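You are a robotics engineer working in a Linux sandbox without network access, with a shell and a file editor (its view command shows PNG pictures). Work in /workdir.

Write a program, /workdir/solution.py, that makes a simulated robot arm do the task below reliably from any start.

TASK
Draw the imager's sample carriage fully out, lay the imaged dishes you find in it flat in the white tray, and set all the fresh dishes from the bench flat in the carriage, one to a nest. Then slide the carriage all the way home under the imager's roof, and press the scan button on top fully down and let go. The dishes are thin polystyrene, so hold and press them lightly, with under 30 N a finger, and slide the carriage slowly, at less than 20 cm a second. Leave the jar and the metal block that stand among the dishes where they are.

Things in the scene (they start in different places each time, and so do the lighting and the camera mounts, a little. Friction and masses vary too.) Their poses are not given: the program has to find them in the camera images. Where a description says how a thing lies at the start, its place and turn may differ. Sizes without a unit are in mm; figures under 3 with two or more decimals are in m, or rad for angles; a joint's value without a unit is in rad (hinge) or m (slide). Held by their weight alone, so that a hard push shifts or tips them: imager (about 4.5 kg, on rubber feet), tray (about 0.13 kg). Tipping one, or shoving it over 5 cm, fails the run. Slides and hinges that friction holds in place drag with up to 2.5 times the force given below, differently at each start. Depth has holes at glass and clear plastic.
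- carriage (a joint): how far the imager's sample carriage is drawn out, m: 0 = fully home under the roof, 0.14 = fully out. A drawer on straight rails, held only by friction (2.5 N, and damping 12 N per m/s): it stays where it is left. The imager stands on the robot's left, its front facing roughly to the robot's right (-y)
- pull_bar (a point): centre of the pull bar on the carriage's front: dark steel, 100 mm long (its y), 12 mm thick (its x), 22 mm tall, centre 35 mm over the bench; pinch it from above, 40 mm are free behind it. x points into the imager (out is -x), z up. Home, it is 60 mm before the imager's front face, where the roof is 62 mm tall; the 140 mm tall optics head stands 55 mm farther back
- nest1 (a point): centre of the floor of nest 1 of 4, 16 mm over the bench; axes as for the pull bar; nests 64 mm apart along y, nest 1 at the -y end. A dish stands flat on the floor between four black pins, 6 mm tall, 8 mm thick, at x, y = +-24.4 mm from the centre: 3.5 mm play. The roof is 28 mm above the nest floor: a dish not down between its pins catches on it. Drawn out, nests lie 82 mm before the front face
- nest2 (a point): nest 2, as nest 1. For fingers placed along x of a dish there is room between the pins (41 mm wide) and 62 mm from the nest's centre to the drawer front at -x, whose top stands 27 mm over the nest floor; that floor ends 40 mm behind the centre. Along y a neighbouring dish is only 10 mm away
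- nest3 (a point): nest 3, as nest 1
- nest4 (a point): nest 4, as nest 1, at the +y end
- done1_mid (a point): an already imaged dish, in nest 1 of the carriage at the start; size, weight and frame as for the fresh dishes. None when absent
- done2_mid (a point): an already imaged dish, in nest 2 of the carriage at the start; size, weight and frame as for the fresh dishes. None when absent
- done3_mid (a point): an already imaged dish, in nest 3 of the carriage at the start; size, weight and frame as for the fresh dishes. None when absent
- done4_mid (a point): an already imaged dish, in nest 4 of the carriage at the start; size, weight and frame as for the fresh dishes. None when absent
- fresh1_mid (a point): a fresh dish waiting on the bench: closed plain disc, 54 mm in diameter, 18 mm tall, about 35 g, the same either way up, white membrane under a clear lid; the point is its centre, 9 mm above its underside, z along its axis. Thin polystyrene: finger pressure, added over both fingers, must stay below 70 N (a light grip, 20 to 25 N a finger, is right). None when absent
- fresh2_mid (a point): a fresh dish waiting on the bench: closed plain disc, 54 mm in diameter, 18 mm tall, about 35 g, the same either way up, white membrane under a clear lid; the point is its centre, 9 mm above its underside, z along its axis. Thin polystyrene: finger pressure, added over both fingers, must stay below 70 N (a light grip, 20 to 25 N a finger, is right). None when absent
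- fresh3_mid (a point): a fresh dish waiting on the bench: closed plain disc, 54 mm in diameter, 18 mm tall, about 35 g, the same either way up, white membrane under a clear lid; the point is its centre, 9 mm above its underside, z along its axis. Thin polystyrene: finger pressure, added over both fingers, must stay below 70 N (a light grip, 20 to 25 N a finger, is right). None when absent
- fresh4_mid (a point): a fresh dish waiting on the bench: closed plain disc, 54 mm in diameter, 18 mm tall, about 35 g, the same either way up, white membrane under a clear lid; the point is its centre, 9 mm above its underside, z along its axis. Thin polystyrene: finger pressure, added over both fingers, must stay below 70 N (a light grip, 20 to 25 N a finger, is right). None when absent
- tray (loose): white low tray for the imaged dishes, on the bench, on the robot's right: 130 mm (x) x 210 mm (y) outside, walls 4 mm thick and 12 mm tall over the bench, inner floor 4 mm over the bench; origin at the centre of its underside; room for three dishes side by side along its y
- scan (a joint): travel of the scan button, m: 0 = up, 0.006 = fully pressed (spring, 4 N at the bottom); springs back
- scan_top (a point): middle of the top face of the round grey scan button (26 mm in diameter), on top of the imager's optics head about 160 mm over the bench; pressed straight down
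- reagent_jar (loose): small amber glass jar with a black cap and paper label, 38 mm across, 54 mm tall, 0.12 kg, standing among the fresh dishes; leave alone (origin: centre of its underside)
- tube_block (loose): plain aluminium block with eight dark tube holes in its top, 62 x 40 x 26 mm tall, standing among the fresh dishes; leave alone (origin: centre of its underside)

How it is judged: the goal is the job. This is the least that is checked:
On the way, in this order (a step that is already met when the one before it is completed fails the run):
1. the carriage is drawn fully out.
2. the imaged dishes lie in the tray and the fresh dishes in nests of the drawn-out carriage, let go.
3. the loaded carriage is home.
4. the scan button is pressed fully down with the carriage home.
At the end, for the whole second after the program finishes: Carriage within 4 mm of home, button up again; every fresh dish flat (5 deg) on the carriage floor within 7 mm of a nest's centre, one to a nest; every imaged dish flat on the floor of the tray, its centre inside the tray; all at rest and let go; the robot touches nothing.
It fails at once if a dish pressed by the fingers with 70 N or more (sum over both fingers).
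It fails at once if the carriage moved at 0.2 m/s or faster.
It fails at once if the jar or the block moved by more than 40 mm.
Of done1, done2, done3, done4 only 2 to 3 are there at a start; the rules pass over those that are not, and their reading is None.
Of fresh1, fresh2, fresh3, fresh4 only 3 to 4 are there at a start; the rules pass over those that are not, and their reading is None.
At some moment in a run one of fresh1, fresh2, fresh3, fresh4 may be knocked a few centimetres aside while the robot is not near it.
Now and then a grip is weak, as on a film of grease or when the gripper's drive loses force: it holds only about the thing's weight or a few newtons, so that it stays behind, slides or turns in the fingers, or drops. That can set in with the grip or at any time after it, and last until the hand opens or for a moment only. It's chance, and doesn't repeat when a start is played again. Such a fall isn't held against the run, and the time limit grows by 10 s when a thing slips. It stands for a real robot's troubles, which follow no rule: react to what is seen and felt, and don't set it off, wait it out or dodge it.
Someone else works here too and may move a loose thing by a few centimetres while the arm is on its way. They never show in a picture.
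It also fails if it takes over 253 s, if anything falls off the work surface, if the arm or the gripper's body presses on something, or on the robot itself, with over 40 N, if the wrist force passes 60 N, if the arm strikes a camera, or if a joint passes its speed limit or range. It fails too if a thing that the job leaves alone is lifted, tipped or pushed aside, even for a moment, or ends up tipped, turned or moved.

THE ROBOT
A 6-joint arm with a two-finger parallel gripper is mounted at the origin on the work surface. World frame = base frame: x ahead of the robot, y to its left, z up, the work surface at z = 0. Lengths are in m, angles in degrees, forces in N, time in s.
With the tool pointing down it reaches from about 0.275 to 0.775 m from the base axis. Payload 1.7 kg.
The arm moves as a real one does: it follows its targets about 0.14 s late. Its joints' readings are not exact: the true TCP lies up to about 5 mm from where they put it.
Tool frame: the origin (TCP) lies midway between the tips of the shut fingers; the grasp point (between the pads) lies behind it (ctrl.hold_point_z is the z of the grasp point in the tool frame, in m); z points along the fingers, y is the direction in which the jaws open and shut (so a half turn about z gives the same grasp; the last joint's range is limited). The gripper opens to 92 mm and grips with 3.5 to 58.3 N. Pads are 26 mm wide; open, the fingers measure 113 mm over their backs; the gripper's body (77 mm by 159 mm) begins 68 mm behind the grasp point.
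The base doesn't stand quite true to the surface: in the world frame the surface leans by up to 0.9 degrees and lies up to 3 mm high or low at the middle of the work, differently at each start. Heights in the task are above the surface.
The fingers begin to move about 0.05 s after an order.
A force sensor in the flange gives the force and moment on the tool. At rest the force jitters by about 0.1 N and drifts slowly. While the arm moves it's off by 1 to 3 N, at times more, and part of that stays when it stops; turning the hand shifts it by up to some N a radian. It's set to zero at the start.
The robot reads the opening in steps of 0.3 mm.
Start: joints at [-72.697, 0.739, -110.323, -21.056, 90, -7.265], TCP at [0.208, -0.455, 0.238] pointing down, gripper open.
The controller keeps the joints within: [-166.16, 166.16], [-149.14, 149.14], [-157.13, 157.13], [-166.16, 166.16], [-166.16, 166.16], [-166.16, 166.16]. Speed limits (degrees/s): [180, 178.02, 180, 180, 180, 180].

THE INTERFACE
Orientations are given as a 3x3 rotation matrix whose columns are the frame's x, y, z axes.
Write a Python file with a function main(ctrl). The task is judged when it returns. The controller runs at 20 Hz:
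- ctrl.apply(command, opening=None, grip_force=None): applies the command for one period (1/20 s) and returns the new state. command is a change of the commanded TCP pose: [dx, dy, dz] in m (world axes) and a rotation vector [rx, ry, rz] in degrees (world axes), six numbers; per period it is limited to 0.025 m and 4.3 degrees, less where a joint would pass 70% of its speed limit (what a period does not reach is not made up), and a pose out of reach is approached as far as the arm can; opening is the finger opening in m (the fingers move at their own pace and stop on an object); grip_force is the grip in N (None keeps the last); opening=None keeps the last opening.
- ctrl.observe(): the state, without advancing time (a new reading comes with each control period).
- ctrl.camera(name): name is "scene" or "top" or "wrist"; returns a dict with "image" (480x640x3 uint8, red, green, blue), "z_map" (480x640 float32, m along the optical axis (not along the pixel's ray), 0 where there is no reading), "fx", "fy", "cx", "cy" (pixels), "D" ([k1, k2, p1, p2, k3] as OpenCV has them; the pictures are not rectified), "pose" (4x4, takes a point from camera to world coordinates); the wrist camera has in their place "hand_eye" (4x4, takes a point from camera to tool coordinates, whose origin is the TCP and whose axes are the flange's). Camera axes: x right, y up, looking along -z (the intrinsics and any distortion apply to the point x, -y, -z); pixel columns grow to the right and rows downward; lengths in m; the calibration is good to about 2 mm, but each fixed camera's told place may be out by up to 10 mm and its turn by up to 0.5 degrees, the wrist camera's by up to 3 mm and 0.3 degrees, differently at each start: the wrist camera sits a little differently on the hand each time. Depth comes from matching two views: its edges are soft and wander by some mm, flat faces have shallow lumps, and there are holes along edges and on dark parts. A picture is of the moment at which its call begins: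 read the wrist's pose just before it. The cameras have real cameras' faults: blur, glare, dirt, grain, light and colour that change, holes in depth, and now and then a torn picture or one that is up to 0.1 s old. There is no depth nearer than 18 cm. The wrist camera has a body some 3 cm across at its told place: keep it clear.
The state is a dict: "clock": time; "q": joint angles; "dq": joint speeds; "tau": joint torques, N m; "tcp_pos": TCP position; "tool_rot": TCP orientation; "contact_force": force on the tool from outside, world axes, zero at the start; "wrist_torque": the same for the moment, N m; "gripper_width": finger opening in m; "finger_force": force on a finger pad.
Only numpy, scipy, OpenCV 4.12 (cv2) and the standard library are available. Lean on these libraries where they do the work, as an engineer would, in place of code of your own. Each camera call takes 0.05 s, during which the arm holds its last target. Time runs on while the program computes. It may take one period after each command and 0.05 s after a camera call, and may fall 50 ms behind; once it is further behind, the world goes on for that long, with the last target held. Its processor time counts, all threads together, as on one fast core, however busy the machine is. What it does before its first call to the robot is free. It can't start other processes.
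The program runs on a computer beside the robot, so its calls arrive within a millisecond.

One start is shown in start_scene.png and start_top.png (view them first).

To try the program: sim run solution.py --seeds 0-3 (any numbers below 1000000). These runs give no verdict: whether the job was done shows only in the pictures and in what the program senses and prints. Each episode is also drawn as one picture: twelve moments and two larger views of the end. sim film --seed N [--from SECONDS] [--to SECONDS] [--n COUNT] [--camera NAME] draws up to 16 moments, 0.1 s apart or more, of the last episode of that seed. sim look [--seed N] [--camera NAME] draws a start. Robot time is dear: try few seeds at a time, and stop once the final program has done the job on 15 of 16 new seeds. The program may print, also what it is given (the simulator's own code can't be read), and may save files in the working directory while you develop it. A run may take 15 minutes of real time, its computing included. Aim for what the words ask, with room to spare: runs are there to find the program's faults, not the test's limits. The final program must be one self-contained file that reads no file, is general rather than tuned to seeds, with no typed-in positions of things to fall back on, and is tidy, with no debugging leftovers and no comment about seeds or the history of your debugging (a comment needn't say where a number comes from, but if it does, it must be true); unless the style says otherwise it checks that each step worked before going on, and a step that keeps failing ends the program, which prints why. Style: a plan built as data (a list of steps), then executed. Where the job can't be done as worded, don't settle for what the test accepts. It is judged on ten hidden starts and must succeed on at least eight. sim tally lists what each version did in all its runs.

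```bash
cd /workdir; ls -la; sim --help; nproc; python3 -c "import sys;print(sys.version)"
```

View /workdir/start_scene.png

View /workdir/start_top.png

```text
total 1004
drwxr-xr-x  3 agent agent   4096 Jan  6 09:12 .
drwxr-xr-x 23 root  root    4096 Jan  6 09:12 ..
drwxr-xr-x  2 agent agent   4096 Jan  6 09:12 pics
-rw-r--r--  1 agent agent 446822 Jan  1  1970 start_scene.png
-rw-r--r--  1 agent agent 561594 Jan  1  1970 start_top.png
usage: sim [-h] {run,look,film,tally} ...

positional arguments:
  {run,look,film,tally}

options:
  -h, --help            show this help message and exit
4
3.13.15 (main, Aug  5 2026, 12:25:43) [GCC 15.3.0]
```

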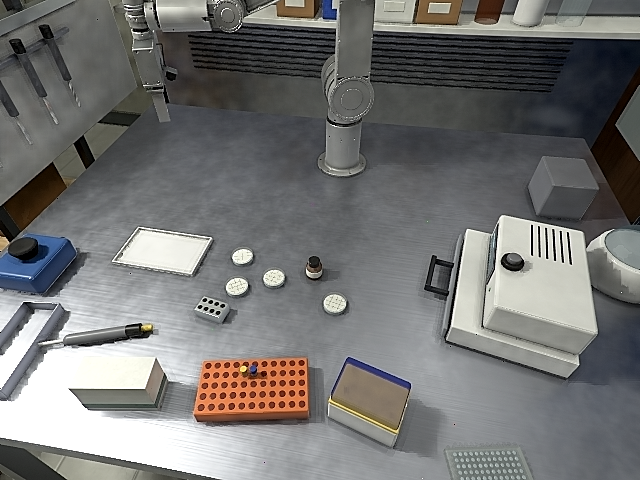

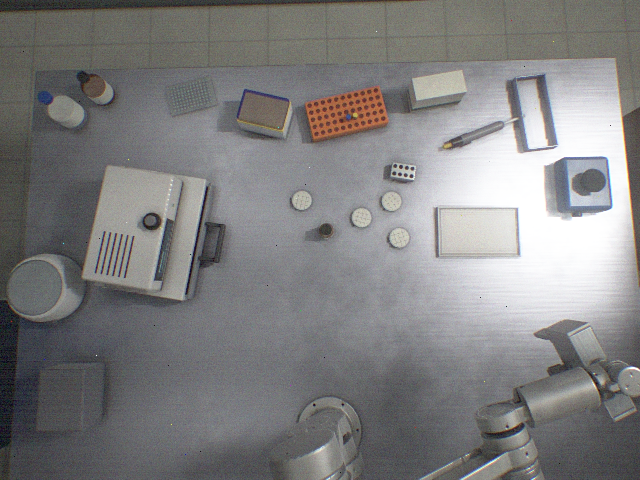

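```bash
cd /workdir; for c in run look film tally; do sim $c --help; done; ls pics; sim look --seed 1; sim look --seed 2 --camera top; sim look --seed 3 --camera wrist; ls pics; python3 -c "import matplotlib"
```

```text
usage: sim run [-h] [--seeds SEEDS] [--film] program

positional arguments:
  program

options:
  -h, --help     show this help message and exit
  --seeds SEEDS
  --film
usage: sim look [-h] [--seed SEED] [--camera CAMERA]

options:
  -h, --help       show this help message and exit
  --seed SEED
  --camera CAMERA
usage: sim film [-h] [--seed SEED] [--from START] [--to STOP] [--n N]
                [--camera CAMERA]

options:
  -h, --help       show this help message and exit
  --seed SEED
  --from START
  --to STOP
  --n N
  --camera CAMERA
usage: sim tally [-h] [program]

positional arguments:
  program

options:
  -h, --help  show this help message and exit
picture: /workdir/pics/look_1.png
picture: /workdir/pics/look_2.png
picture: /workdir/pics/look_3.png
look_1.png
look_2.png
look_3.png
Traceback (most recent call last):
  File "<string>", line 1, in <module>
    import matplotlib
ModuleNotFoundError: No module named 'matplotlib'
```

View /workdir/pics/look_1.png

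View /workdir/pics/look_2.png

View /workdir/pics/look_3.png

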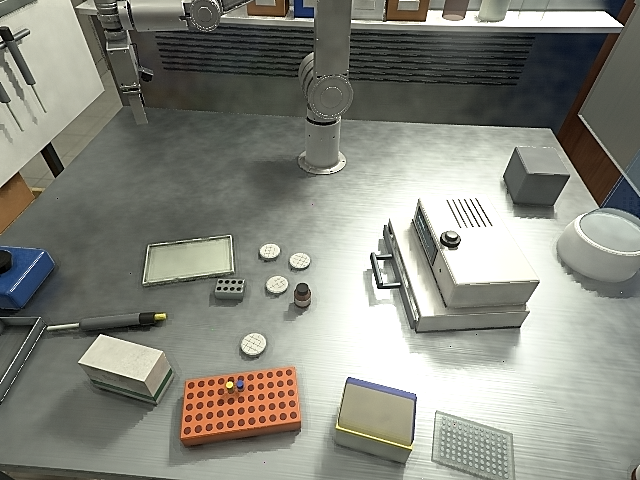

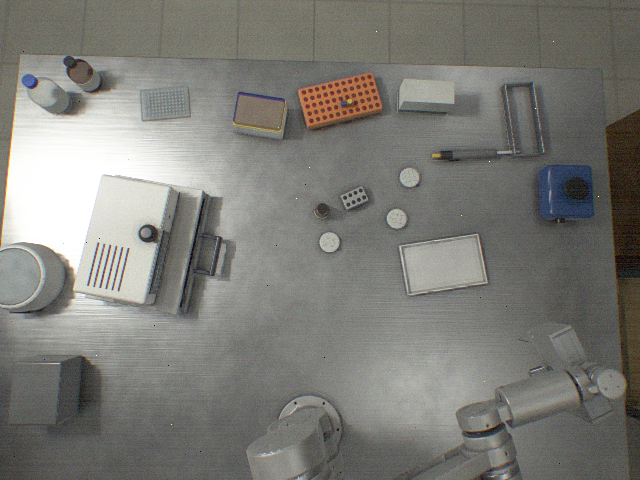

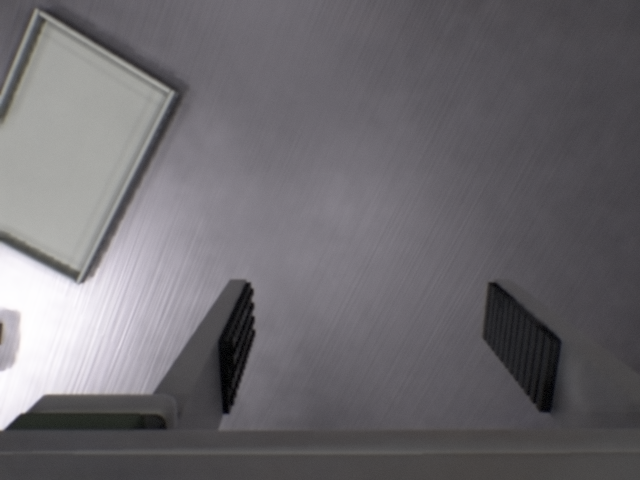

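```bash
cd /workdir; mkdir -p data; cat > probe0.py <<'E'
import numpy as np, pickle, time, os
def main(ctrl):
    s=ctrl.observe()
    print({k:np.round(v,4) for k,v in s.items()}, ctrl.hold_point_z, [a for a in dir(ctrl) if a[0]!='_'])
    out={'s':s}
    for n in ('scene','top','wrist'):
        out[n]=[ctrl.camera(n) for _ in range(3)]
        c=out[n][0]
        print(n,{k:np.round(v,4).tolist() for k,v in c.items() if k not in('image','z_map')})
    i=0
    while os.path.exists(f'data/p0_{i}.pkl'): i+=1
    pickle.dump(out,open(f'data/p0_{int(time.time()*1000)%10**8}.pkl','wb'))
E
time sim run probe0.py --seeds 0-1; ls data pics
```

```text
seed 0: ran (1.75 s)
  peaks (forces smoothed over 0.04 s; joint_speed as a share of its limit): {'wrist_N': 0.03, 'joint_speed': 0.0}
  printed:
    {'clock': np.float64(0.0), 'q': array([ -72.6981,    0.7608, -110.3496,  -21.0387,   90.0003,   -7.2686]), 'dq': array([ 0.0333, -0.0164, -0.07  , -0.0319, -0.0515, -0.0094]), 'tau': array([-4.86000e-02, -1.70850e+01,  1.55879e+01, -3.19480e+00,
           -7.80000e-03,  6.10000e-03]), 'tcp_pos': array([ 0.2078, -0.4545,  0.238 ]), 'tool_rot': array([[ 4.158e-01, -9.095e-01, -4.000e-04],
           [-9.094e-01, -4.158e-01,  1.200e-03],
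           [-1.200e-03, -2.000e-04, -1.000e+00]]), 'contact_force': array([0., 0., 0.]), 'wrist_torque': array([-0.    , -0.0006,  0.0004]), 'finger_force': np.float64(0.0), 'gripper_width': np.float64(0.092)} -0.0115 ['PlanningError', 'apply', 'camera', 'hold_point_z', 'observe']
    scene {'fx': 404.4, 'fy': 404.4, 'cx': 310.3, 'cy': 243.7, 'D': [0.0579, 0.0, 0.0, 0.0, 0.0], 'pose': [[-0.15, -0.711, 0.687, 1.14], [0.9885, -0.1203, 0.0914, 0.0906], [0.0176, 0.6928, 0.7209, 0.7889], [0.0, 0.0, 0.0, 1.0]]}
    top {'fx': 489.59, 'fy': 489.59, 'cx': 316.41, 'cy': 217.19, 'D': [0.0, 0.0, 0.0, 0.0, 0.0], 'pose': [[-0.0102, 0.9909, -0.1341, 0.3625], [-0.9999, -0.011, -0.0053, -0.0163], [-0.0067, 0.134, 0.991, 1.2514], [0.0, 0.0, 0.0, 1.0]]}
    wrist {'fx': 432.4, 'fy': 432.2, 'cx': 320.5, 'cy': 239.9, 'D': [-0.028, 0.0185, 0.0, 0.0, 0.0], 'hand_eye': [[-0.0004, 0.9676, 0.2526, 0.0696], [1.0, 0.0, 0.0017, -0.0205], [0.0017, 0.2526, -0.9676, -0.1624], [0.0, 0.0, 0.0, 1.0]]}
seed 1: ran (1.75 s)
  peaks (forces smoothed over 0.04 s; joint_speed as a share of its limit): {'wrist_N': 0.01, 'joint_speed': 0.0}
  printed:
    {'clock': np.float64(0.0), 'q': array([ -72.6969,    0.7624, -110.3523,  -21.0404,   90.0006,   -7.2643]), 'dq': array([ 0.0043,  0.0241, -0.0723,  0.0621,  0.0717,  0.0599]), 'tau': array([ 1.69400e-01, -1.72144e+01,  1.31539e+01, -3.18820e+00,
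            2.15000e-02,  1.46000e-02]), 'tcp_pos': array([ 0.2078, -0.4545,  0.238 ]), 'tool_rot': array([[ 4.158e-01, -9.095e-01, -4.000e-04],
           [-9.095e-01, -4.158e-01,  1.200e-03],
           [-1.300e-03, -2.000e-04, -1.000e+00]]), 'contact_force': array([0., 0., 0.]), 'wrist_torque': array([0.0075, 0.005 , 0.0028]), 'finger_force': np.float64(0.0), 'gripper_width': np.float64(0.092)} -0.0115 ['PlanningError', 'apply', 'camera', 'hold_point_z', 'observe']
    scene {'fx': 404.4, 'fy': 404.4, 'cx': 310.3, 'cy': 243.7, 'D': [0.0579, 0.0, 0.0, 0.0, 0.0], 'pose': [[-0.1053, -0.6927, 0.7135, 1.1535], [0.9944, -0.0802, 0.069, 0.0775], [0.0095, 0.7168, 0.6972, 0.7353], [0.0, 0.0, 0.0, 1.0]]}
    top {'fx': 489.59, 'fy': 489.59, 'cx': 316.41, 'cy': 217.19, 'D': [0.0, 0.0, 0.0, 0.0, 0.0], 'pose': [[-0.0199, 0.9911, -0.1313, 0.3554], [-0.9998, -0.0204, -0.0025, 0.0072], [-0.0052, 0.1312, 0.9913, 1.2685], [0.0, 0.0, 0.0, 1.0]]}
    wrist {'fx': 432.4, 'fy': 432.2, 'cx': 320.5, 'cy': 239.9, 'D': [-0.028, 0.0185, 0.0, 0.0, 0.0], 'hand_eye': [[-0.0004, 0.9676, 0.2526, 0.0696], [1.0, 0.0, 0.0017, -0.0205], [0.0017, 0.2526, -0.9676, -0.1624], [0.0, 0.0, 0.0, 1.0]]}
2 run
data:
p0_27225063.pkl
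p0_27226723.pkl

pics:
look_1.png
look_2.png
look_3.png

real	0m13.155s
user	0m0.050s
sys	0m0.010s
```

```bash
cd /workdir; mv data/p0_27225063.pkl data/s0.pkl; mv data/p0_27226723.pkl data/s1.pkl; cat > u.py <<'E'
import numpy as np, cv2, pickle
def cloud(c,T=None):
    T=c['pose'] if T is None else T
    K=np.array([[c['fx'],0,c['cx']],[0,c['fy'],c['cy']],[0,0,1]])
    u,v=np.meshgrid(np.arange(640),np.arange(480))
    n=cv2.undistortPoints(np.stack([u,v],-1).reshape(-1,1,2).astype(np.float32),K,np.array(c['D'],float)).reshape(480,640,2)
    z=c['z_map']
    P=np.stack([n[...,0]*z,-n[...,1]*z,-z],-1)@T[:3,:3].T+T[:3,3]
    P[z<=0]=np.nan
    return P
def col(h,lo,hi):
    im=cv2.applyColorMap(np.clip(np.nan_to_num((h-lo)/(hi-lo))*255,0,255).astype(np.uint8),cv2.COLORMAP_TURBO)
    im[np.isnan(h)]=0
    return im
E
python3 - <<'E'
from u import *
rows=[]
for s in (0,1):
    d=pickle.load(open(f'data/s{s}.pkl','rb'))
    r=[]
    for n in('top','scene'):
        P=cloud(d[n][0]); r.append(col(P[...,2],-0.02,0.07))
    r.append(d['top'][0]['image'][...,::-1])
    rows.append(np.hstack(r))
cv2.imwrite('pics/t.png',np.vstack(rows))
E
```

View /workdir/pics/t.png

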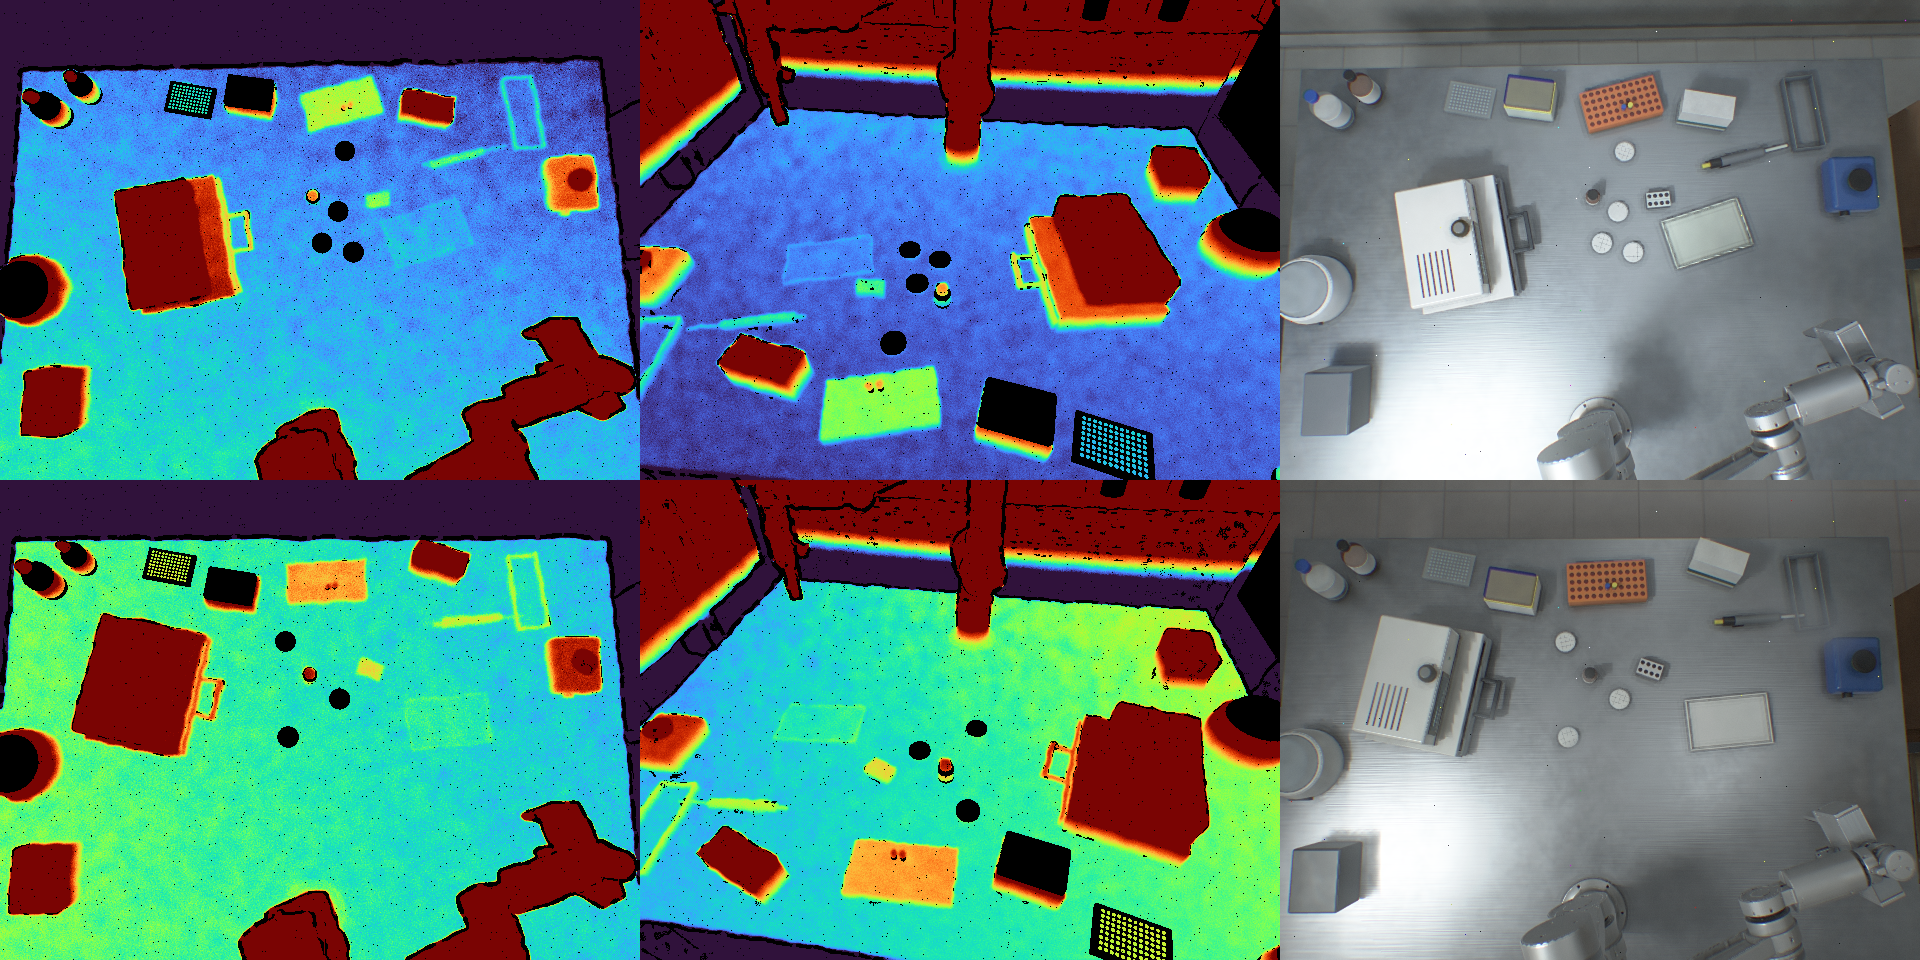

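```bash
cd /workdir; mv data/s0.pkl data/x; mv data/s1.pkl data/s0.pkl; mv data/x data/s1.pkl; python3 - <<'E'
from u import *
ims=[]
for s in (0,1):
    d=pickle.load(open(f'data/s{s}.pkl','rb'))
    for n in ('top','scene'):
        P=cloud(d[n][0]).reshape(-1,3); P=P[np.isfinite(P[:,0])]
        Q=P[(P[:,0]>.15)&(P[:,0]<.75)&(abs(P[:,1])<.55)&(abs(P[:,2])<.04)]
        A=np.c_[Q[:,:2],np.ones(len(Q))];m=np.ones(len(Q),bool)
        for t in(.02,.01,.005,.004):
            k=np.linalg.lstsq(A[m],Q[m,2],rcond=None)[0]; m=abs(A@k-Q[:,2])<t
        print(s,n,k,(A@k-Q[:,2])[m].std())
        h=P[:,2]-P[:,:2]@k[:2]-k[2]
        sel=(P[:,0]>.25)&(P[:,0]<.7)&(P[:,1]>.1)&(P[:,1]<.56)
        for lo,hi in((.13,.15),(.153,.17),(.055,.068),(.038,.05)):
            q=P[sel&(h>lo)&(h<hi)]
            print('  ',lo,len(q),np.round(np.median(h[sel&(h>lo)&(h<hi)]),4),cv2.minAreaRect((q[:,:2]*1000).astype(np.float32)))
        G=np.full((400,600),np.nan); o=np.argsort(h); i=((0.9-P[o,0])/.0025).astype(int); j=((.75-P[o,1])/.0025).astype(int)
        ok=(i>=0)&(i<400)&(j>=0)&(j<600); G[i[ok],j[ok]]=h[o][ok]
        ims.append(cv2.resize(col(G,-.01,.17),None,fx=1.5,fy=1.5,interpolation=0))
cv2.imwrite('pics/t.png',np.vstack([np.hstack(ims[:2]),np.hstack(ims[2:])]))
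E
```

View /workdir/pics/t.png

```text
0 top [-0.00182875  0.01005295  0.01253414] 0.002026662079308943
   0.13 8082 0.1381 ((560.697998046875, 430.353759765625), (172.13592529296875, 275.31451416015625), 78.13580322265625)
   0.153 132 0.1581 ((573.6777954101562, 372.580810546875), (30.17725372314453, 31.26405906677246), 1.397408127784729)
   0.055 2904 0.061 ((559.6266479492188, 426.6270446777344), (265.5122375488281, 307.1550598144531), 77.95521545410156)
   0.038 501 0.0419 ((544.3984375, 391.06866455078125), (333.4070129394531, 310.7958679199219), 89.5085220336914)
0 scene [-0.00702498  0.01379725  0.01562779] 0.001726970876926495
   0.13 8950 0.1388 ((549.6369018554688, 434.4407958984375), (169.53598022460938, 285.7364807128906), 78.68931579589844)
   0.153 143 0.1589 ((558.0593872070312, 373.3312683105469), (29.166717529296875, 29.67024803161621), 0.6828861832618713)
   0.055 3449 0.0615 ((512.7747802734375, 411.43231201171875), (270.1305236816406, 375.2488098144531), 87.95597076416016)
   0.038 574 0.0425 ((517.175537109375, 380.79278564453125), (380.4086608886719, 313.3562316894531), 5.014091968536377)
1 top [-0.01502798  0.00610314  0.0055807 ] 0.0020502446740722534
   0.13 7956 0.1387 ((453.97113037109375, 376.2245178222656), (274.9959411621094, 171.6302032470703), 9.69219970703125)
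   0.153 139 0.1579 ((485.4459533691406, 325.7950134277344), (30.411401748657227, 31.405094146728516), 76.00630950927734)
   0.055 2699 0.0616 ((457.7839050292969, 368.29022216796875), (312.9921875, 255.26760864257812), 9.014968872070312)
   0.038 409 0.0427 ((463.09869384765625, 341.0144958496094), (322.4194030761719, 332.17291259765625), 8.518590927124023)
1 scene [-0.01041013  0.00255686 -0.00291424] 0.0016948822487334364
   0.13 6845 0.1393 ((463.80816650390625, 366.69366455078125), (284.95599365234375, 176.64501953125), 10.323612213134766)
   0.153 130 0.1583 ((491.5213623046875, 308.7979431152344), (30.42627716064453, 35.713523864746094), 83.23139190673828)
   0.055 3341 0.0616 ((461.95294189453125, 369.6309509277344), (316.5158386230469, 286.2498779296875), 10.473602294921875)
   0.038 808 0.0423 ((515.138427734375, 324.1325988769531), (365.39935302734375, 281.8785705566406), 66.07282257080078)
```

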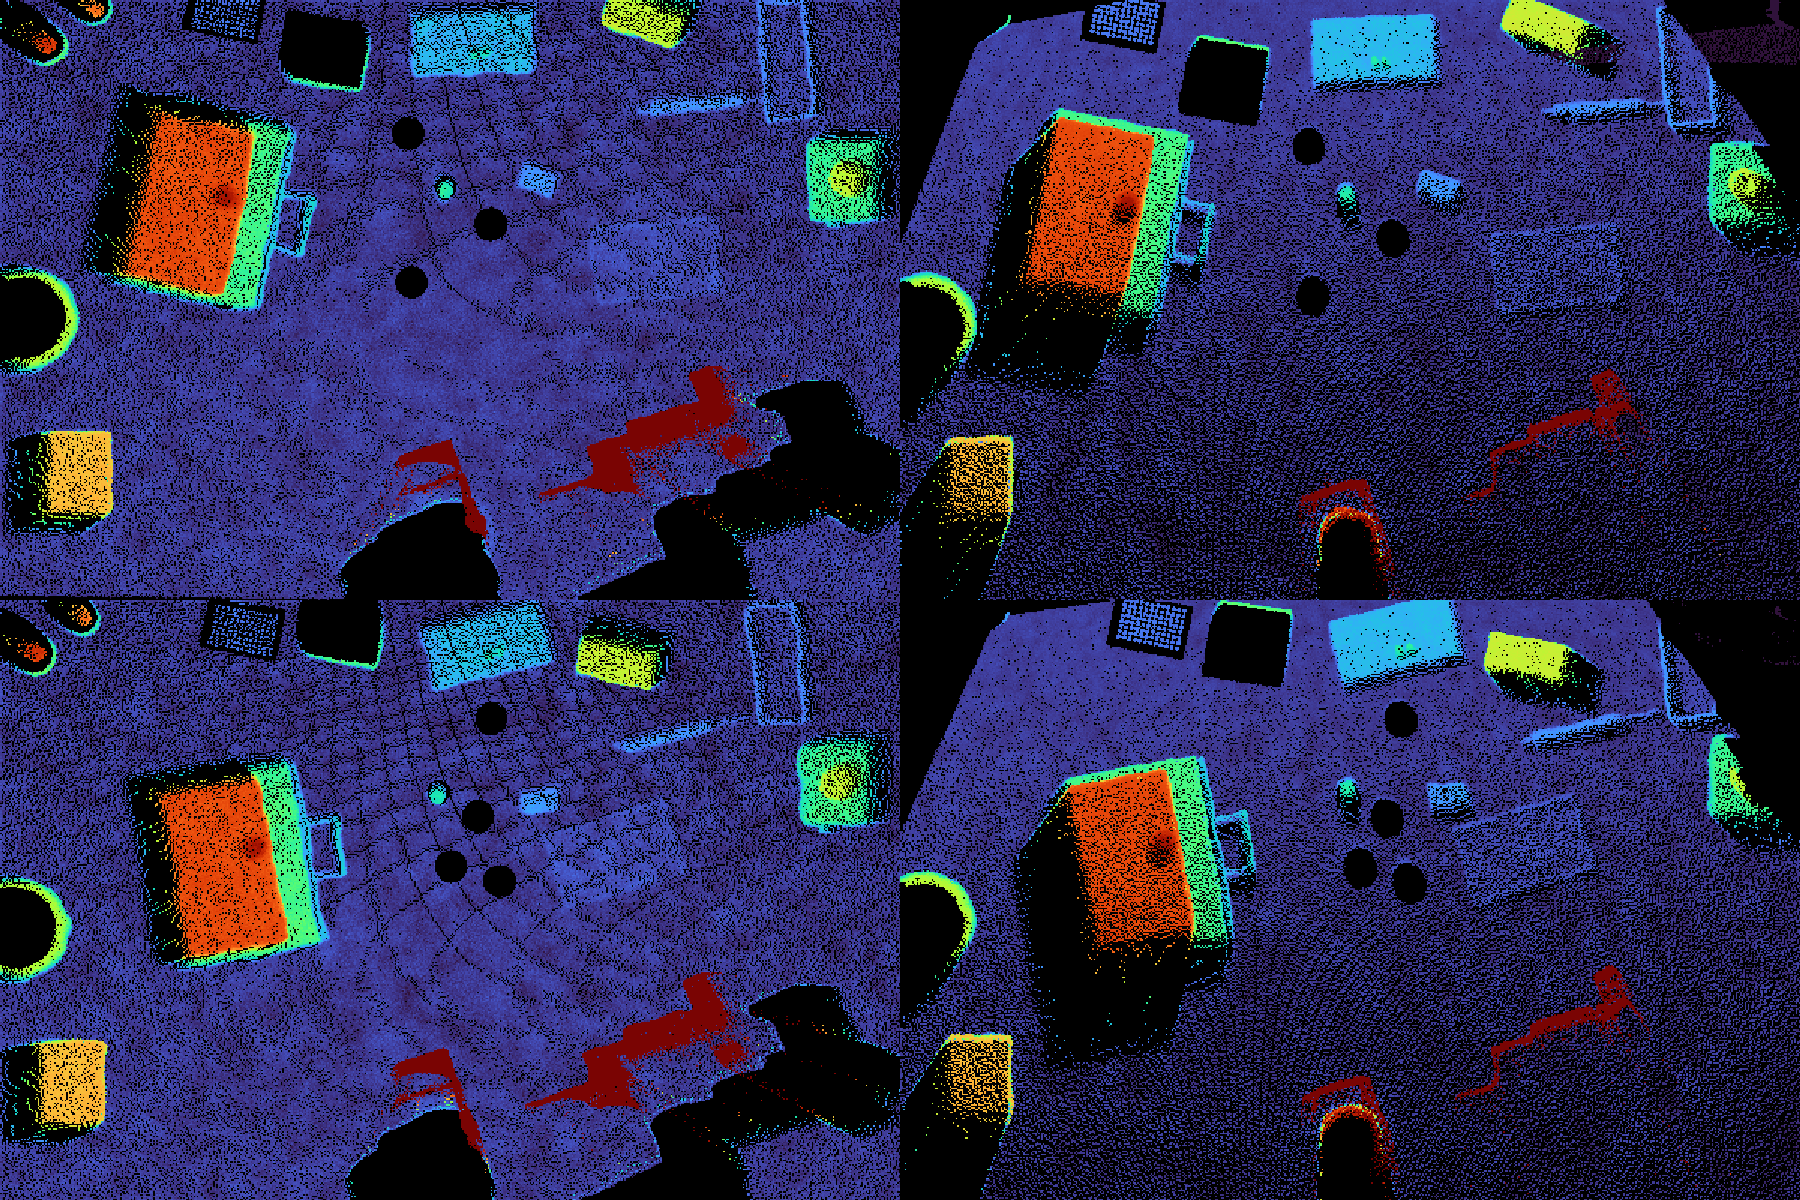

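```bash
cd /workdir; cat > probe1.py <<'E'
import numpy as np, pickle, time, cv2
from scipy.spatial.transform import Rotation as Rot
def cloud(c,T):
    K=np.array([[c['fx'],0,c['cx']],[0,c['fy'],c['cy']],[0,0,1]])
    u,v=np.meshgrid(np.arange(0,640,2),np.arange(0,480,2))
    n=cv2.undistortPoints(np.stack([u,v],-1).reshape(-1,1,2).astype(np.float32),K,np.array(c['D'],float)).reshape(240,320,2)
    z=c['z_map'][::2,::2]
    P=np.stack([n[...,0]*z,-n[...,1]*z,-z],-1)@T[:3,:3].T+T[:3,3]
    P[z<=0]=np.nan
    return P
def down(yaw):
    c,s=np.cos(np.radians(yaw)),np.sin(np.radians(yaw))
    return np.array([[c,s,0],[s,-c,0],[0,0,-1.]])
class Arm:
    def __init__(s,c):
        s.c=c; s.s=c.observe(); s.p=s.s['tcp_pos'].copy(); s.R=s.s['tool_rot'].copy(); s.log=[]
    def step(s,d=np.zeros(3),r=np.zeros(3),**k):
        s.s=s.c.apply(np.r_[d,r],**k); s.p=s.p+d; s.R=Rot.from_rotvec(r,degrees=True).as_matrix()@s.R; s.log.append(dict(s.s,cmd=s.p.copy()))
    def wait(s,t,**k):
        for _ in range(int(t*20)): s.step(**k)
    def move(s,p,yaw=None,v=.25):
        d=np.array(p)-s.p; r=np.zeros(3) if yaw is None else Rot.from_matrix(down(yaw)@s.R.T).as_rotvec(degrees=True)
        T=max(np.linalg.norm(d)/v*1.57,np.linalg.norm(r)/70*1.57,np.sqrt(np.linalg.norm(d)*5/1.2),.1); n=int(np.ceil(T*20))
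        for w in np.diff(.5-.5*np.cos(np.linspace(0,np.pi,n+1))): s.step(d*w,r*w)
        s.wait(.5)
        print('move',round(s.s['clock'],2),np.round(s.p,4),np.round((s.s['tcp_pos']-s.p)*1e3,2),np.round(Rot.from_matrix(s.s['tool_rot']@s.R.T).as_rotvec(degrees=True),2),np.round(s.s['contact_force'],1))
def main(ctrl):
    a=Arm(ctrl); out={}
    def snap(n):
        s=ctrl.observe(); out[n]=(s,[ctrl.camera('wrist') for _ in range(2)])
    c=ctrl.camera('top'); out['top0']=c
    P=cloud(c,c['pose']); V=P.reshape(-1,3)
    Q=V[(V[:,0]>.15)&(V[:,0]<.75)&(abs(V[:,1])<.55)&(abs(V[:,2])<.04)]
    A=np.c_[Q[:,:2],np.ones(len(Q))];m=np.ones(len(Q),bool)
    for t in(.02,.01,.005,.004):
        k=np.linalg.lstsq(A[m],Q[m,2],rcond=None)[0]; m=abs(A@k-Q[:,2])<t
    H=P[...,2]-P[...,:2]@k[:2]-k[2]
    n,lab,st,_=cv2.connectedComponentsWithStats(((abs(H-.14)<.008)&(P[...,1]>0)).astype(np.uint8))
    q=P[lab==1+np.argmax(st[1:,4])][:,:2]
    (cx,cy),(w,h),ang=cv2.minAreaRect((q*1000).astype(np.float32))
    if w>h: ang+=90
    ex=np.array([np.cos(np.radians(ang)),np.sin(np.radians(ang))]); ex*=np.sign(ex[1])
    yaw=np.degrees(np.arctan2(ex[1],ex[0]))-90; ey=np.array([-ex[1],ex[0]])
    C=np.array([cx,cy])/1000; bar=C-ex*.198
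    print(bar,yaw)
    a.move([*bar,.22],yaw); snap('bar22')
    a.move([*bar,.13],yaw); snap('bar13')
    s,cs=out['bar13']; T=np.eye(4);T[:3,:3]=s['tool_rot'];T[:3,3]=s['tcp_pos']
    W=cloud(cs[0],T@cs[0]['hand_eye']).reshape(-1,3)
    x=(W[:,:2]-bar)@ex; y=(W[:,:2]-bar)@ey
    z0=np.median(W[(x<-.04)&(x>-.08)&(abs(y)<.05),2])
    m=(abs(x)<.03)&(abs(y)<.03)&(abs(W[:,2]-z0-.046)<.005)
    print('z0',z0,m.sum(),np.percentile(x[m],[5,50,95]))
    bar=bar+ex*np.median(x[m])
    a.wait(.3,opening=.045)
    a.move([*bar,.08],yaw); snap('bar08')
    a.move([*bar,z0+.025],yaw,v=.1); snap('barat')
    a.wait(1,opening=0,grip_force=25); print(a.s['gripper_width'],a.s['contact_force'],a.s['finger_force']); snap('bargrip')
    f0=a.s['contact_force'].copy()
    for i in range(200):
        f=a.s['contact_force']-f0
        trav=(bar-a.p[:2])@ex
        v=.003 if trav<.125 else .0005
        a.step(np.r_[-ex*v+ey*(f[:2]@ey)*2e-5,f[2]*2e-5])
        print(i,round(trav,4),round((bar-a.s['tcp_pos'][:2])@ex,4),np.round([f[:2]@ex,f[:2]@ey,f[2]],1))
        if f[:2]@ex>16: break
    a.move(a.p+np.r_[ex*.001,0]); a.wait(.6,opening=.045); bo=a.p[:2].copy()
    a.move([*bo,.12]); a.wait(.5,opening=.075)
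    N=bo+ex*.118
    a.move([*N,.22]); snap('car22'); out['top1']=ctrl.camera('top'); out['scene1']=ctrl.camera('scene')
    a.move([*N,.13]); snap('car13')
    a.move([*(N+ey*.032),.08]); snap('car08')
    a.move([*(N+ey*.032),.055]); snap('car055')
    a.move([*N,.22])
    a.move([*(C-ex*.05),.26]); snap('btn')
    a.move([.5,-.05,.22],0); snap('dish22')
    a.move([.5,-.05,.12],0); snap('dish12')
    a.move([.45,-.28,.2],0); snap('tray')
    a.move([.3,-.15,.1],0); a.move([.3,-.15,.015],0); snap('low')
    f0=a.s['contact_force'].copy()
    for i in range(100):
        a.step(np.array([0,0,-.0005])); f=a.s['contact_force']-f0
        print(round(a.p[2],4),round(a.s['tcp_pos'][2],4),np.round(f,1))
        if f[2]>3: break
    for i in range(8):
        a.step(); print(round(a.p[2],4),round(a.s['tcp_pos'][2],4),np.round(a.s['contact_force']-f0,1))
    a.move([.3,-.15,.2]); snap('open75'); a.wait(1,opening=0); snap('shut'); a.wait(1.5,opening=.054); snap('open54')
    out['log']=a.log
    pickle.dump(out,open('data/p1.pkl','wb'))
E
time sim run probe1.py --seeds 1
```

```text
seed 1: stopped at 15.81 s: the force at the wrist passed 60 N (15.81 s)
  peaks (forces smoothed over 0.04 s; joint_speed as a share of its limit): {'wrist_N': 62.87, 'joint_speed': 0.23}
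  printed:
    [0.48759752 0.18221073] 10.103775978088379
    move 4.95 [0.4876 0.1822 0.22  ] [ 0.34 -0.23  0.98] [ 0.03 -0.16 -0.01] [2.4 8.4 0.2]
    move 6.2 [0.4876 0.1822 0.13  ] [ 0.28 -0.15  0.83] [ 0.01 -0.1   0.  ] [1.9 9.4 0.3]
    z0 -0.0023379272493603276 449 [-0.01303561 -0.00789917 -0.00302157]
    move 7.6 [0.489  0.1744 0.08  ] [0.08 0.02 0.86] [ 0.   -0.11  0.03] [2.2 9.3 0.2]
    move 9.15 [0.489  0.1744 0.0227] [-0.17 -0.31  0.55] [-0.01 -0.06  0.  ] [2.6 9.2 0.4]
    0.011931 [ 0.23258914 -2.59070402  3.88701213] 24.95751589536667
    0 0.0 0.0036 [0. 0. 0.]
    1 0.003 0.0037 [ 0.8 -0.2  0. ]
    2 0.006 0.0037 [5.  2.7 1.9]
    3 0.009 0.004 [13.   4.4  3.2]
    4 0.012 0.0059 [18.   4.7  3.4]
    move 11.2 [0.4912 0.1606 0.0228] [ 0.12  1.93 -0.19] [ 0.19 -0.05  0.12] [-13.3  12.1  20.3]
    move 12.95 [0.4912 0.1606 0.12  ] [-0.19 -0.37  0.24] [ 0.   -0.04 -0.01] [2.4 9.3 0.5]
    move 14.95 [0.4705 0.2768 0.22  ] [ 0.07 -0.56  0.1 ] [-0.02 -0.03 -0.03] [ 2.5  8.9 -0. ]
seed 1 drawn, picture: /workdir/pics/film_3_1.png
1 run

real	0m28.562s
user	0m0.047s
sys	0m0.020s
```

```bash
cd /workdir; python3 - <<'E'
s=open('probe1.py').read()
s=s.replace("snap('barat')\n","snap('barat'); f0=a.s['contact_force'].copy()\n").replace("snap('bargrip')\n    f0=a.s['contact_force'].copy()\n","snap('bargrip')\n")
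s=s.replace("if f[:2]@ex>16: break","if f[:2]@ex>14: break\n    if trav<.13: return pickle.dump(out,open('data/p1.pkl','wb'))")
s=s.replace("        print(i,round(trav","        if i%3==0 or trav>.135: print(i,round(trav")
open('probe1.py','w').write(s)
E
time sim run probe1.py --seeds 1
```

```text
seed 1: stopped at 42.05 s: the program stopped with an error, or used up its computing time (42.05 s)
  peaks (forces smoothed over 0.04 s; joint_speed as a share of its limit): {'wrist_N': 56.38, 'joint_speed': 0.54}; upsets: ['fresh3 knocked at 38.4 s']
  printed:
    Traceback (most recent call last):
      File "/workdir/probe1.py", line 89, in main
        pickle.dump(out,open('data/p1.pkl','wb'))
        ~~~~~~~~~~~^^^^^^^^^^^^^^^^^^^^^^^^^^^^^^
    OSError: [Errno 27] File too large
    [0.48759752 0.18221073] 10.103775978088379
    move 4.95 [0.4876 0.1822 0.22  ] [ 0.34 -0.23  0.98] [ 0.03 -0.16 -0.01] [2.4 8.4 0.2]
    move 6.2 [0.4876 0.1822 0.13  ] [ 0.28 -0.15  0.83] [ 0.01 -0.1   0.  ] [1.9 9.4 0.3]
    z0 -0.0023379272493603276 449 [-0.01303561 -0.00789917 -0.00302157]
    move 7.6 [0.489  0.1744 0.08  ] [0.08 0.02 0.86] [ 0.   -0.11  0.03] [2.2 9.3 0.2]
    move 9.15 [0.489  0.1744 0.0227] [-0.17 -0.31  0.55] [-0.01 -0.06  0.  ] [2.6 9.2 0.4]
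    0.011931 [ 0.23258914 -2.59070402  3.88701213] 24.95751589536667
    0 0.0 0.0036 [-11.2   4.4   3.5]
    3 0.009 0.0041 [1.9 7.9 7. ]
    6 0.018 0.0113 [ 6.6 10.9 15. ]
    9 0.027 0.0206 [ 7.6 -4.9 -2.6]
    12 0.036 0.0297 [ 7.3 -6.8 -2.5]
    15 0.045 0.0386 [6.6 0.3 3.1]
    18 0.054 0.0476 [ 6.8 -1.3  2.2]
    21 0.063 0.0566 [ 6.3 -2.9 -0.9]
    24 0.072 0.0657 [ 6.4 -1.3  1.6]
    27 0.081 0.0746 [ 6.6 -0.6  0.1]
    30 0.09 0.0837 [ 6.4 -1.1  1.3]
    33 0.099 0.0926 [ 5.3 -5.1 -2. ]
    36 0.108 0.1014 [ 6.8 -9.1 -4.8]
    39 0.117 0.1103 [ 6.7 -7.5 -8.1]
    42 0.126 0.1192 [ 6.7 -2.8 -6.5]
    45 0.1275 0.1246 [6.2 5.9 2.9]
    48 0.129 0.1265 [5.8 3.5 0.4]
    51 0.1305 0.128 [ 6.3 -1.  -2.4]
    54 0.132 0.1294 [ 6.  -1.3 -4. ]
    57 0.1335 0.131 [5.8 2.1 0.2]
    60 0.135 0.1325 [ 6.1  0.8 -0.1]
    61 0.1355 0.133 [ 5.7  0.9 -0.4]
    62 0.136 0.1335 [ 5.5  0.6 -0.7]
    63 0.1365 0.134 [ 6.3  0.5 -0.9]
    64 0.137 0.1345 [ 6.3 -0.  -1.1]
    65 0.1375 0.135 [ 5.8  0.2 -1.3]
    66 0.138 0.1355 [ 6.  -0.2 -1.4]
    67 0.1385 0.136 [ 6.1  0.6 -1.6]
    68 0.139 0.1365 [ 6.1  0.4 -0.6]
    69 0.1395 0.1371 [ 5.8  0.5 -0.8]
    70 0.14 0.1375 [ 6.4  0.7 -1. ]
    71 0.1405 0.138 [ 6.4  1.  -0.4]
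    72 0.141 0.1385 [ 6.3  1.4 -0.4]
    73 0.1415 0.139 [ 6.   0.8 -0.1]
    74 0.142 0.1396 [5.9 0.6 0.1]
    75 0.1425 0.14 [ 6.5  0.9 -0.2]
    76 0.143 0.1406 [ 6.   0.  -0.5]
    77 0.1435 0.141 [ 6.2 -0.2 -0.4]
    78 0.144 0.1415 [ 6.   0.2 -0.1]
    79 0.1445 0.142 [ 6.   0.3 -0.8]
    80 0.145 0.1425 [ 5.8  0.5 -0.6]
    81 0.1455 0.143 [ 6.2  0.7 -0.6]
    82 0.146 0.143 [ 7.1  1.6 -0.7]
    83 0.1465 0.143 [11.   1.8  0.1]
    84 0.147 0.1431 [12.1  2.   1. ]
    85 0.1475 0.1431 [13.8  1.9  1.4]
    86 0.148 0.1431 [15.   1.9  2.1]
    move 15.3 [0.5153 0.0293 0.0225] [-0.7   4.38  0.04] [ 0.51 -0.11  0.24] [-2.7 27.2  3.1]
    move 17.05 [0.5153 0.0293 0.12  ] [-0.46 -0.47 -0.84] [ 0.01  0.08 -0.03] [2.6 8.9 0.1]
    move 19.05 [0.4946 0.1455 0.22  ] [ 0.04 -0.51  0.52] [ 0.   -0.07 -0.03] [ 2.9  8.7 -0.3]
    move 20.4 [0.4946 0.1455 0.13  ] [ 0.45 -0.14  1.5 ] [ 0.02 -0.17  0.  ] [ 2.3  8.8 -0.2]
    move 21.5 [0.4631 0.1399 0.08  ] [0.43 0.29 0.93] [ 0.01 -0.13  0.01] [2.1 9.1 0.5]
    move 22.45 [0.4631 0.1399 0.055 ] [-0.34  0.2   0.14] [-0.   -0.02  0.06] [2.6 8.9 0.1]
    move 24.15 [0.4946 0.1455 0.22  ] [-0.03 -0.64 -0.22] [-0.01  0.   -0.  ] [ 2.4  8.9 -0.3]
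    move 25.85 [0.4616 0.3279 0.26  ] [ 0.15 -0.54  0.62] [ 0.   -0.08 -0.03] [ 3.3  9.2 -0. ]
    move 28.85 [ 0.5  -0.05  0.22] [ 0.05 -0.06  0.57] [-0.02 -0.07  0.02] [ 2.9  7.9 -0.3]
    move 30.1 [ 0.5  -0.05  0.12] [ 0.42 -0.27  0.95] [-0.02 -0.12  0.01] [2.4 7.7 0.4]
    move 32.3 [ 0.45 -0.28  0.2 ] [0.09 0.03 0.41] [ 0.   -0.06  0.03] [2.8 7.9 0. ]
    move 34.3 [ 0.3  -0.15  0.1 ] [ 0.15 -0.41  0.5 ] [ 0.   -0.06 -0.  ] [2.7 7.2 0.3]
    move 35.4 [ 0.3   -0.15   0.015] [ 0.68 -0.61  1.88] [-0.14 -0.25  0.01] [ 2.5  7.8 -0. ]
    0.0145 0.0162 [-0.  -0.1  0. ]
    0.014 0.016 [ 0.2 -0.2  0.4]
    0.0135 0.0157 [ 0.  -0.4  0.1]
    0.013 0.0152 [ 0.5 -0.3  0.9]
    0.0125 0.0146 [ 0.4 -0.2  0.6]
    0.012 0.0139 [0.2 0.4 0.6]
    0.0115 0.0133 [0.5 0.6 0.1]
    0.011 0.0127 [0.2 0.2 0.8]
    0.0105 0.0122 [ 0.  -0.3  1. ]
    0.01 0.0117 [ 0.1 -0.2  0.6]
    0.0095 0.0112 [ 0.3 -0.1  0.6]
    0.009 0.0108 [0.1 0.1 0.3]
    0.0085 0.0103 [ 0.1 -0.  -0.1]
    0.008 0.0098 [-0.3  0.   0.2]
    0.0075 0.0093 [-0.1  0.1  0.3]
    0.007 0.0087 [-0.1  0.2  0.4]
    0.0065 0.0083 [ 0.4 -0.3  0.5]
    0.006 0.0078 [ 0.5 -0.5  0.6]
    0.0055 0.0073 [ 0.1 -0.3  0.8]
    0.005 0.0068 [ 0.6 -0.   0. ]
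    0.0045 0.0063 [ 0.3  0.1 -0.1]
    0.004 0.0058 [ 0.3 -0.4  0.3]
    0.0035 0.0053 [0.4 0.  0.3]
    0.003 0.0048 [ 0.2 -0.3  1. ]
    0.0025 0.0043 [ 0.5 -0.3  0.8]
    0.002 0.0038 [-0.  -0.2 -0.1]
    0.0015 0.0033 [ 0.4 -0.1  0.3]
    0.001 0.0028 [-0.1 -0.6  0.4]
    0.0005 0.0023 [ 0.4 -0.6  0.7]
    -0.0 0.0018 [ 0.2 -0.5  0.7]
    -0.0005 0.0013 [-2.6  0.9  9.1]
    -0.0005 0.0012 [-21.3  10.8  39.2]
    -0.0005 0.0012 [-24.2  12.2  47.8]
    -0.0005 0.0012 [-24.1  11.8  48.1]
    -0.0005 0.0012 [-25.5  12.4  50. ]
    -0.0005 0.0012 [-25.5  12.   48.9]
    -0.0005 0.0012 [-25.2  12.   49.1]
    -0.0005 0.0012 [-25.1  12.   48.9]
    -0.0005 0.0012 [-25.5  12.1  48.8]
    move 39.25 [ 0.3  -0.15  0.2 ] [ 0.06 -0.12  0.02] [ 0.03 -0.03  0.01] [ 3.1  8.  -0. ]
seed 1 drawn, picture: /workdir/pics/film_4_1.png
1 run

real	0m58.742s
user	0m0.046s
sys	0m0.004s
```

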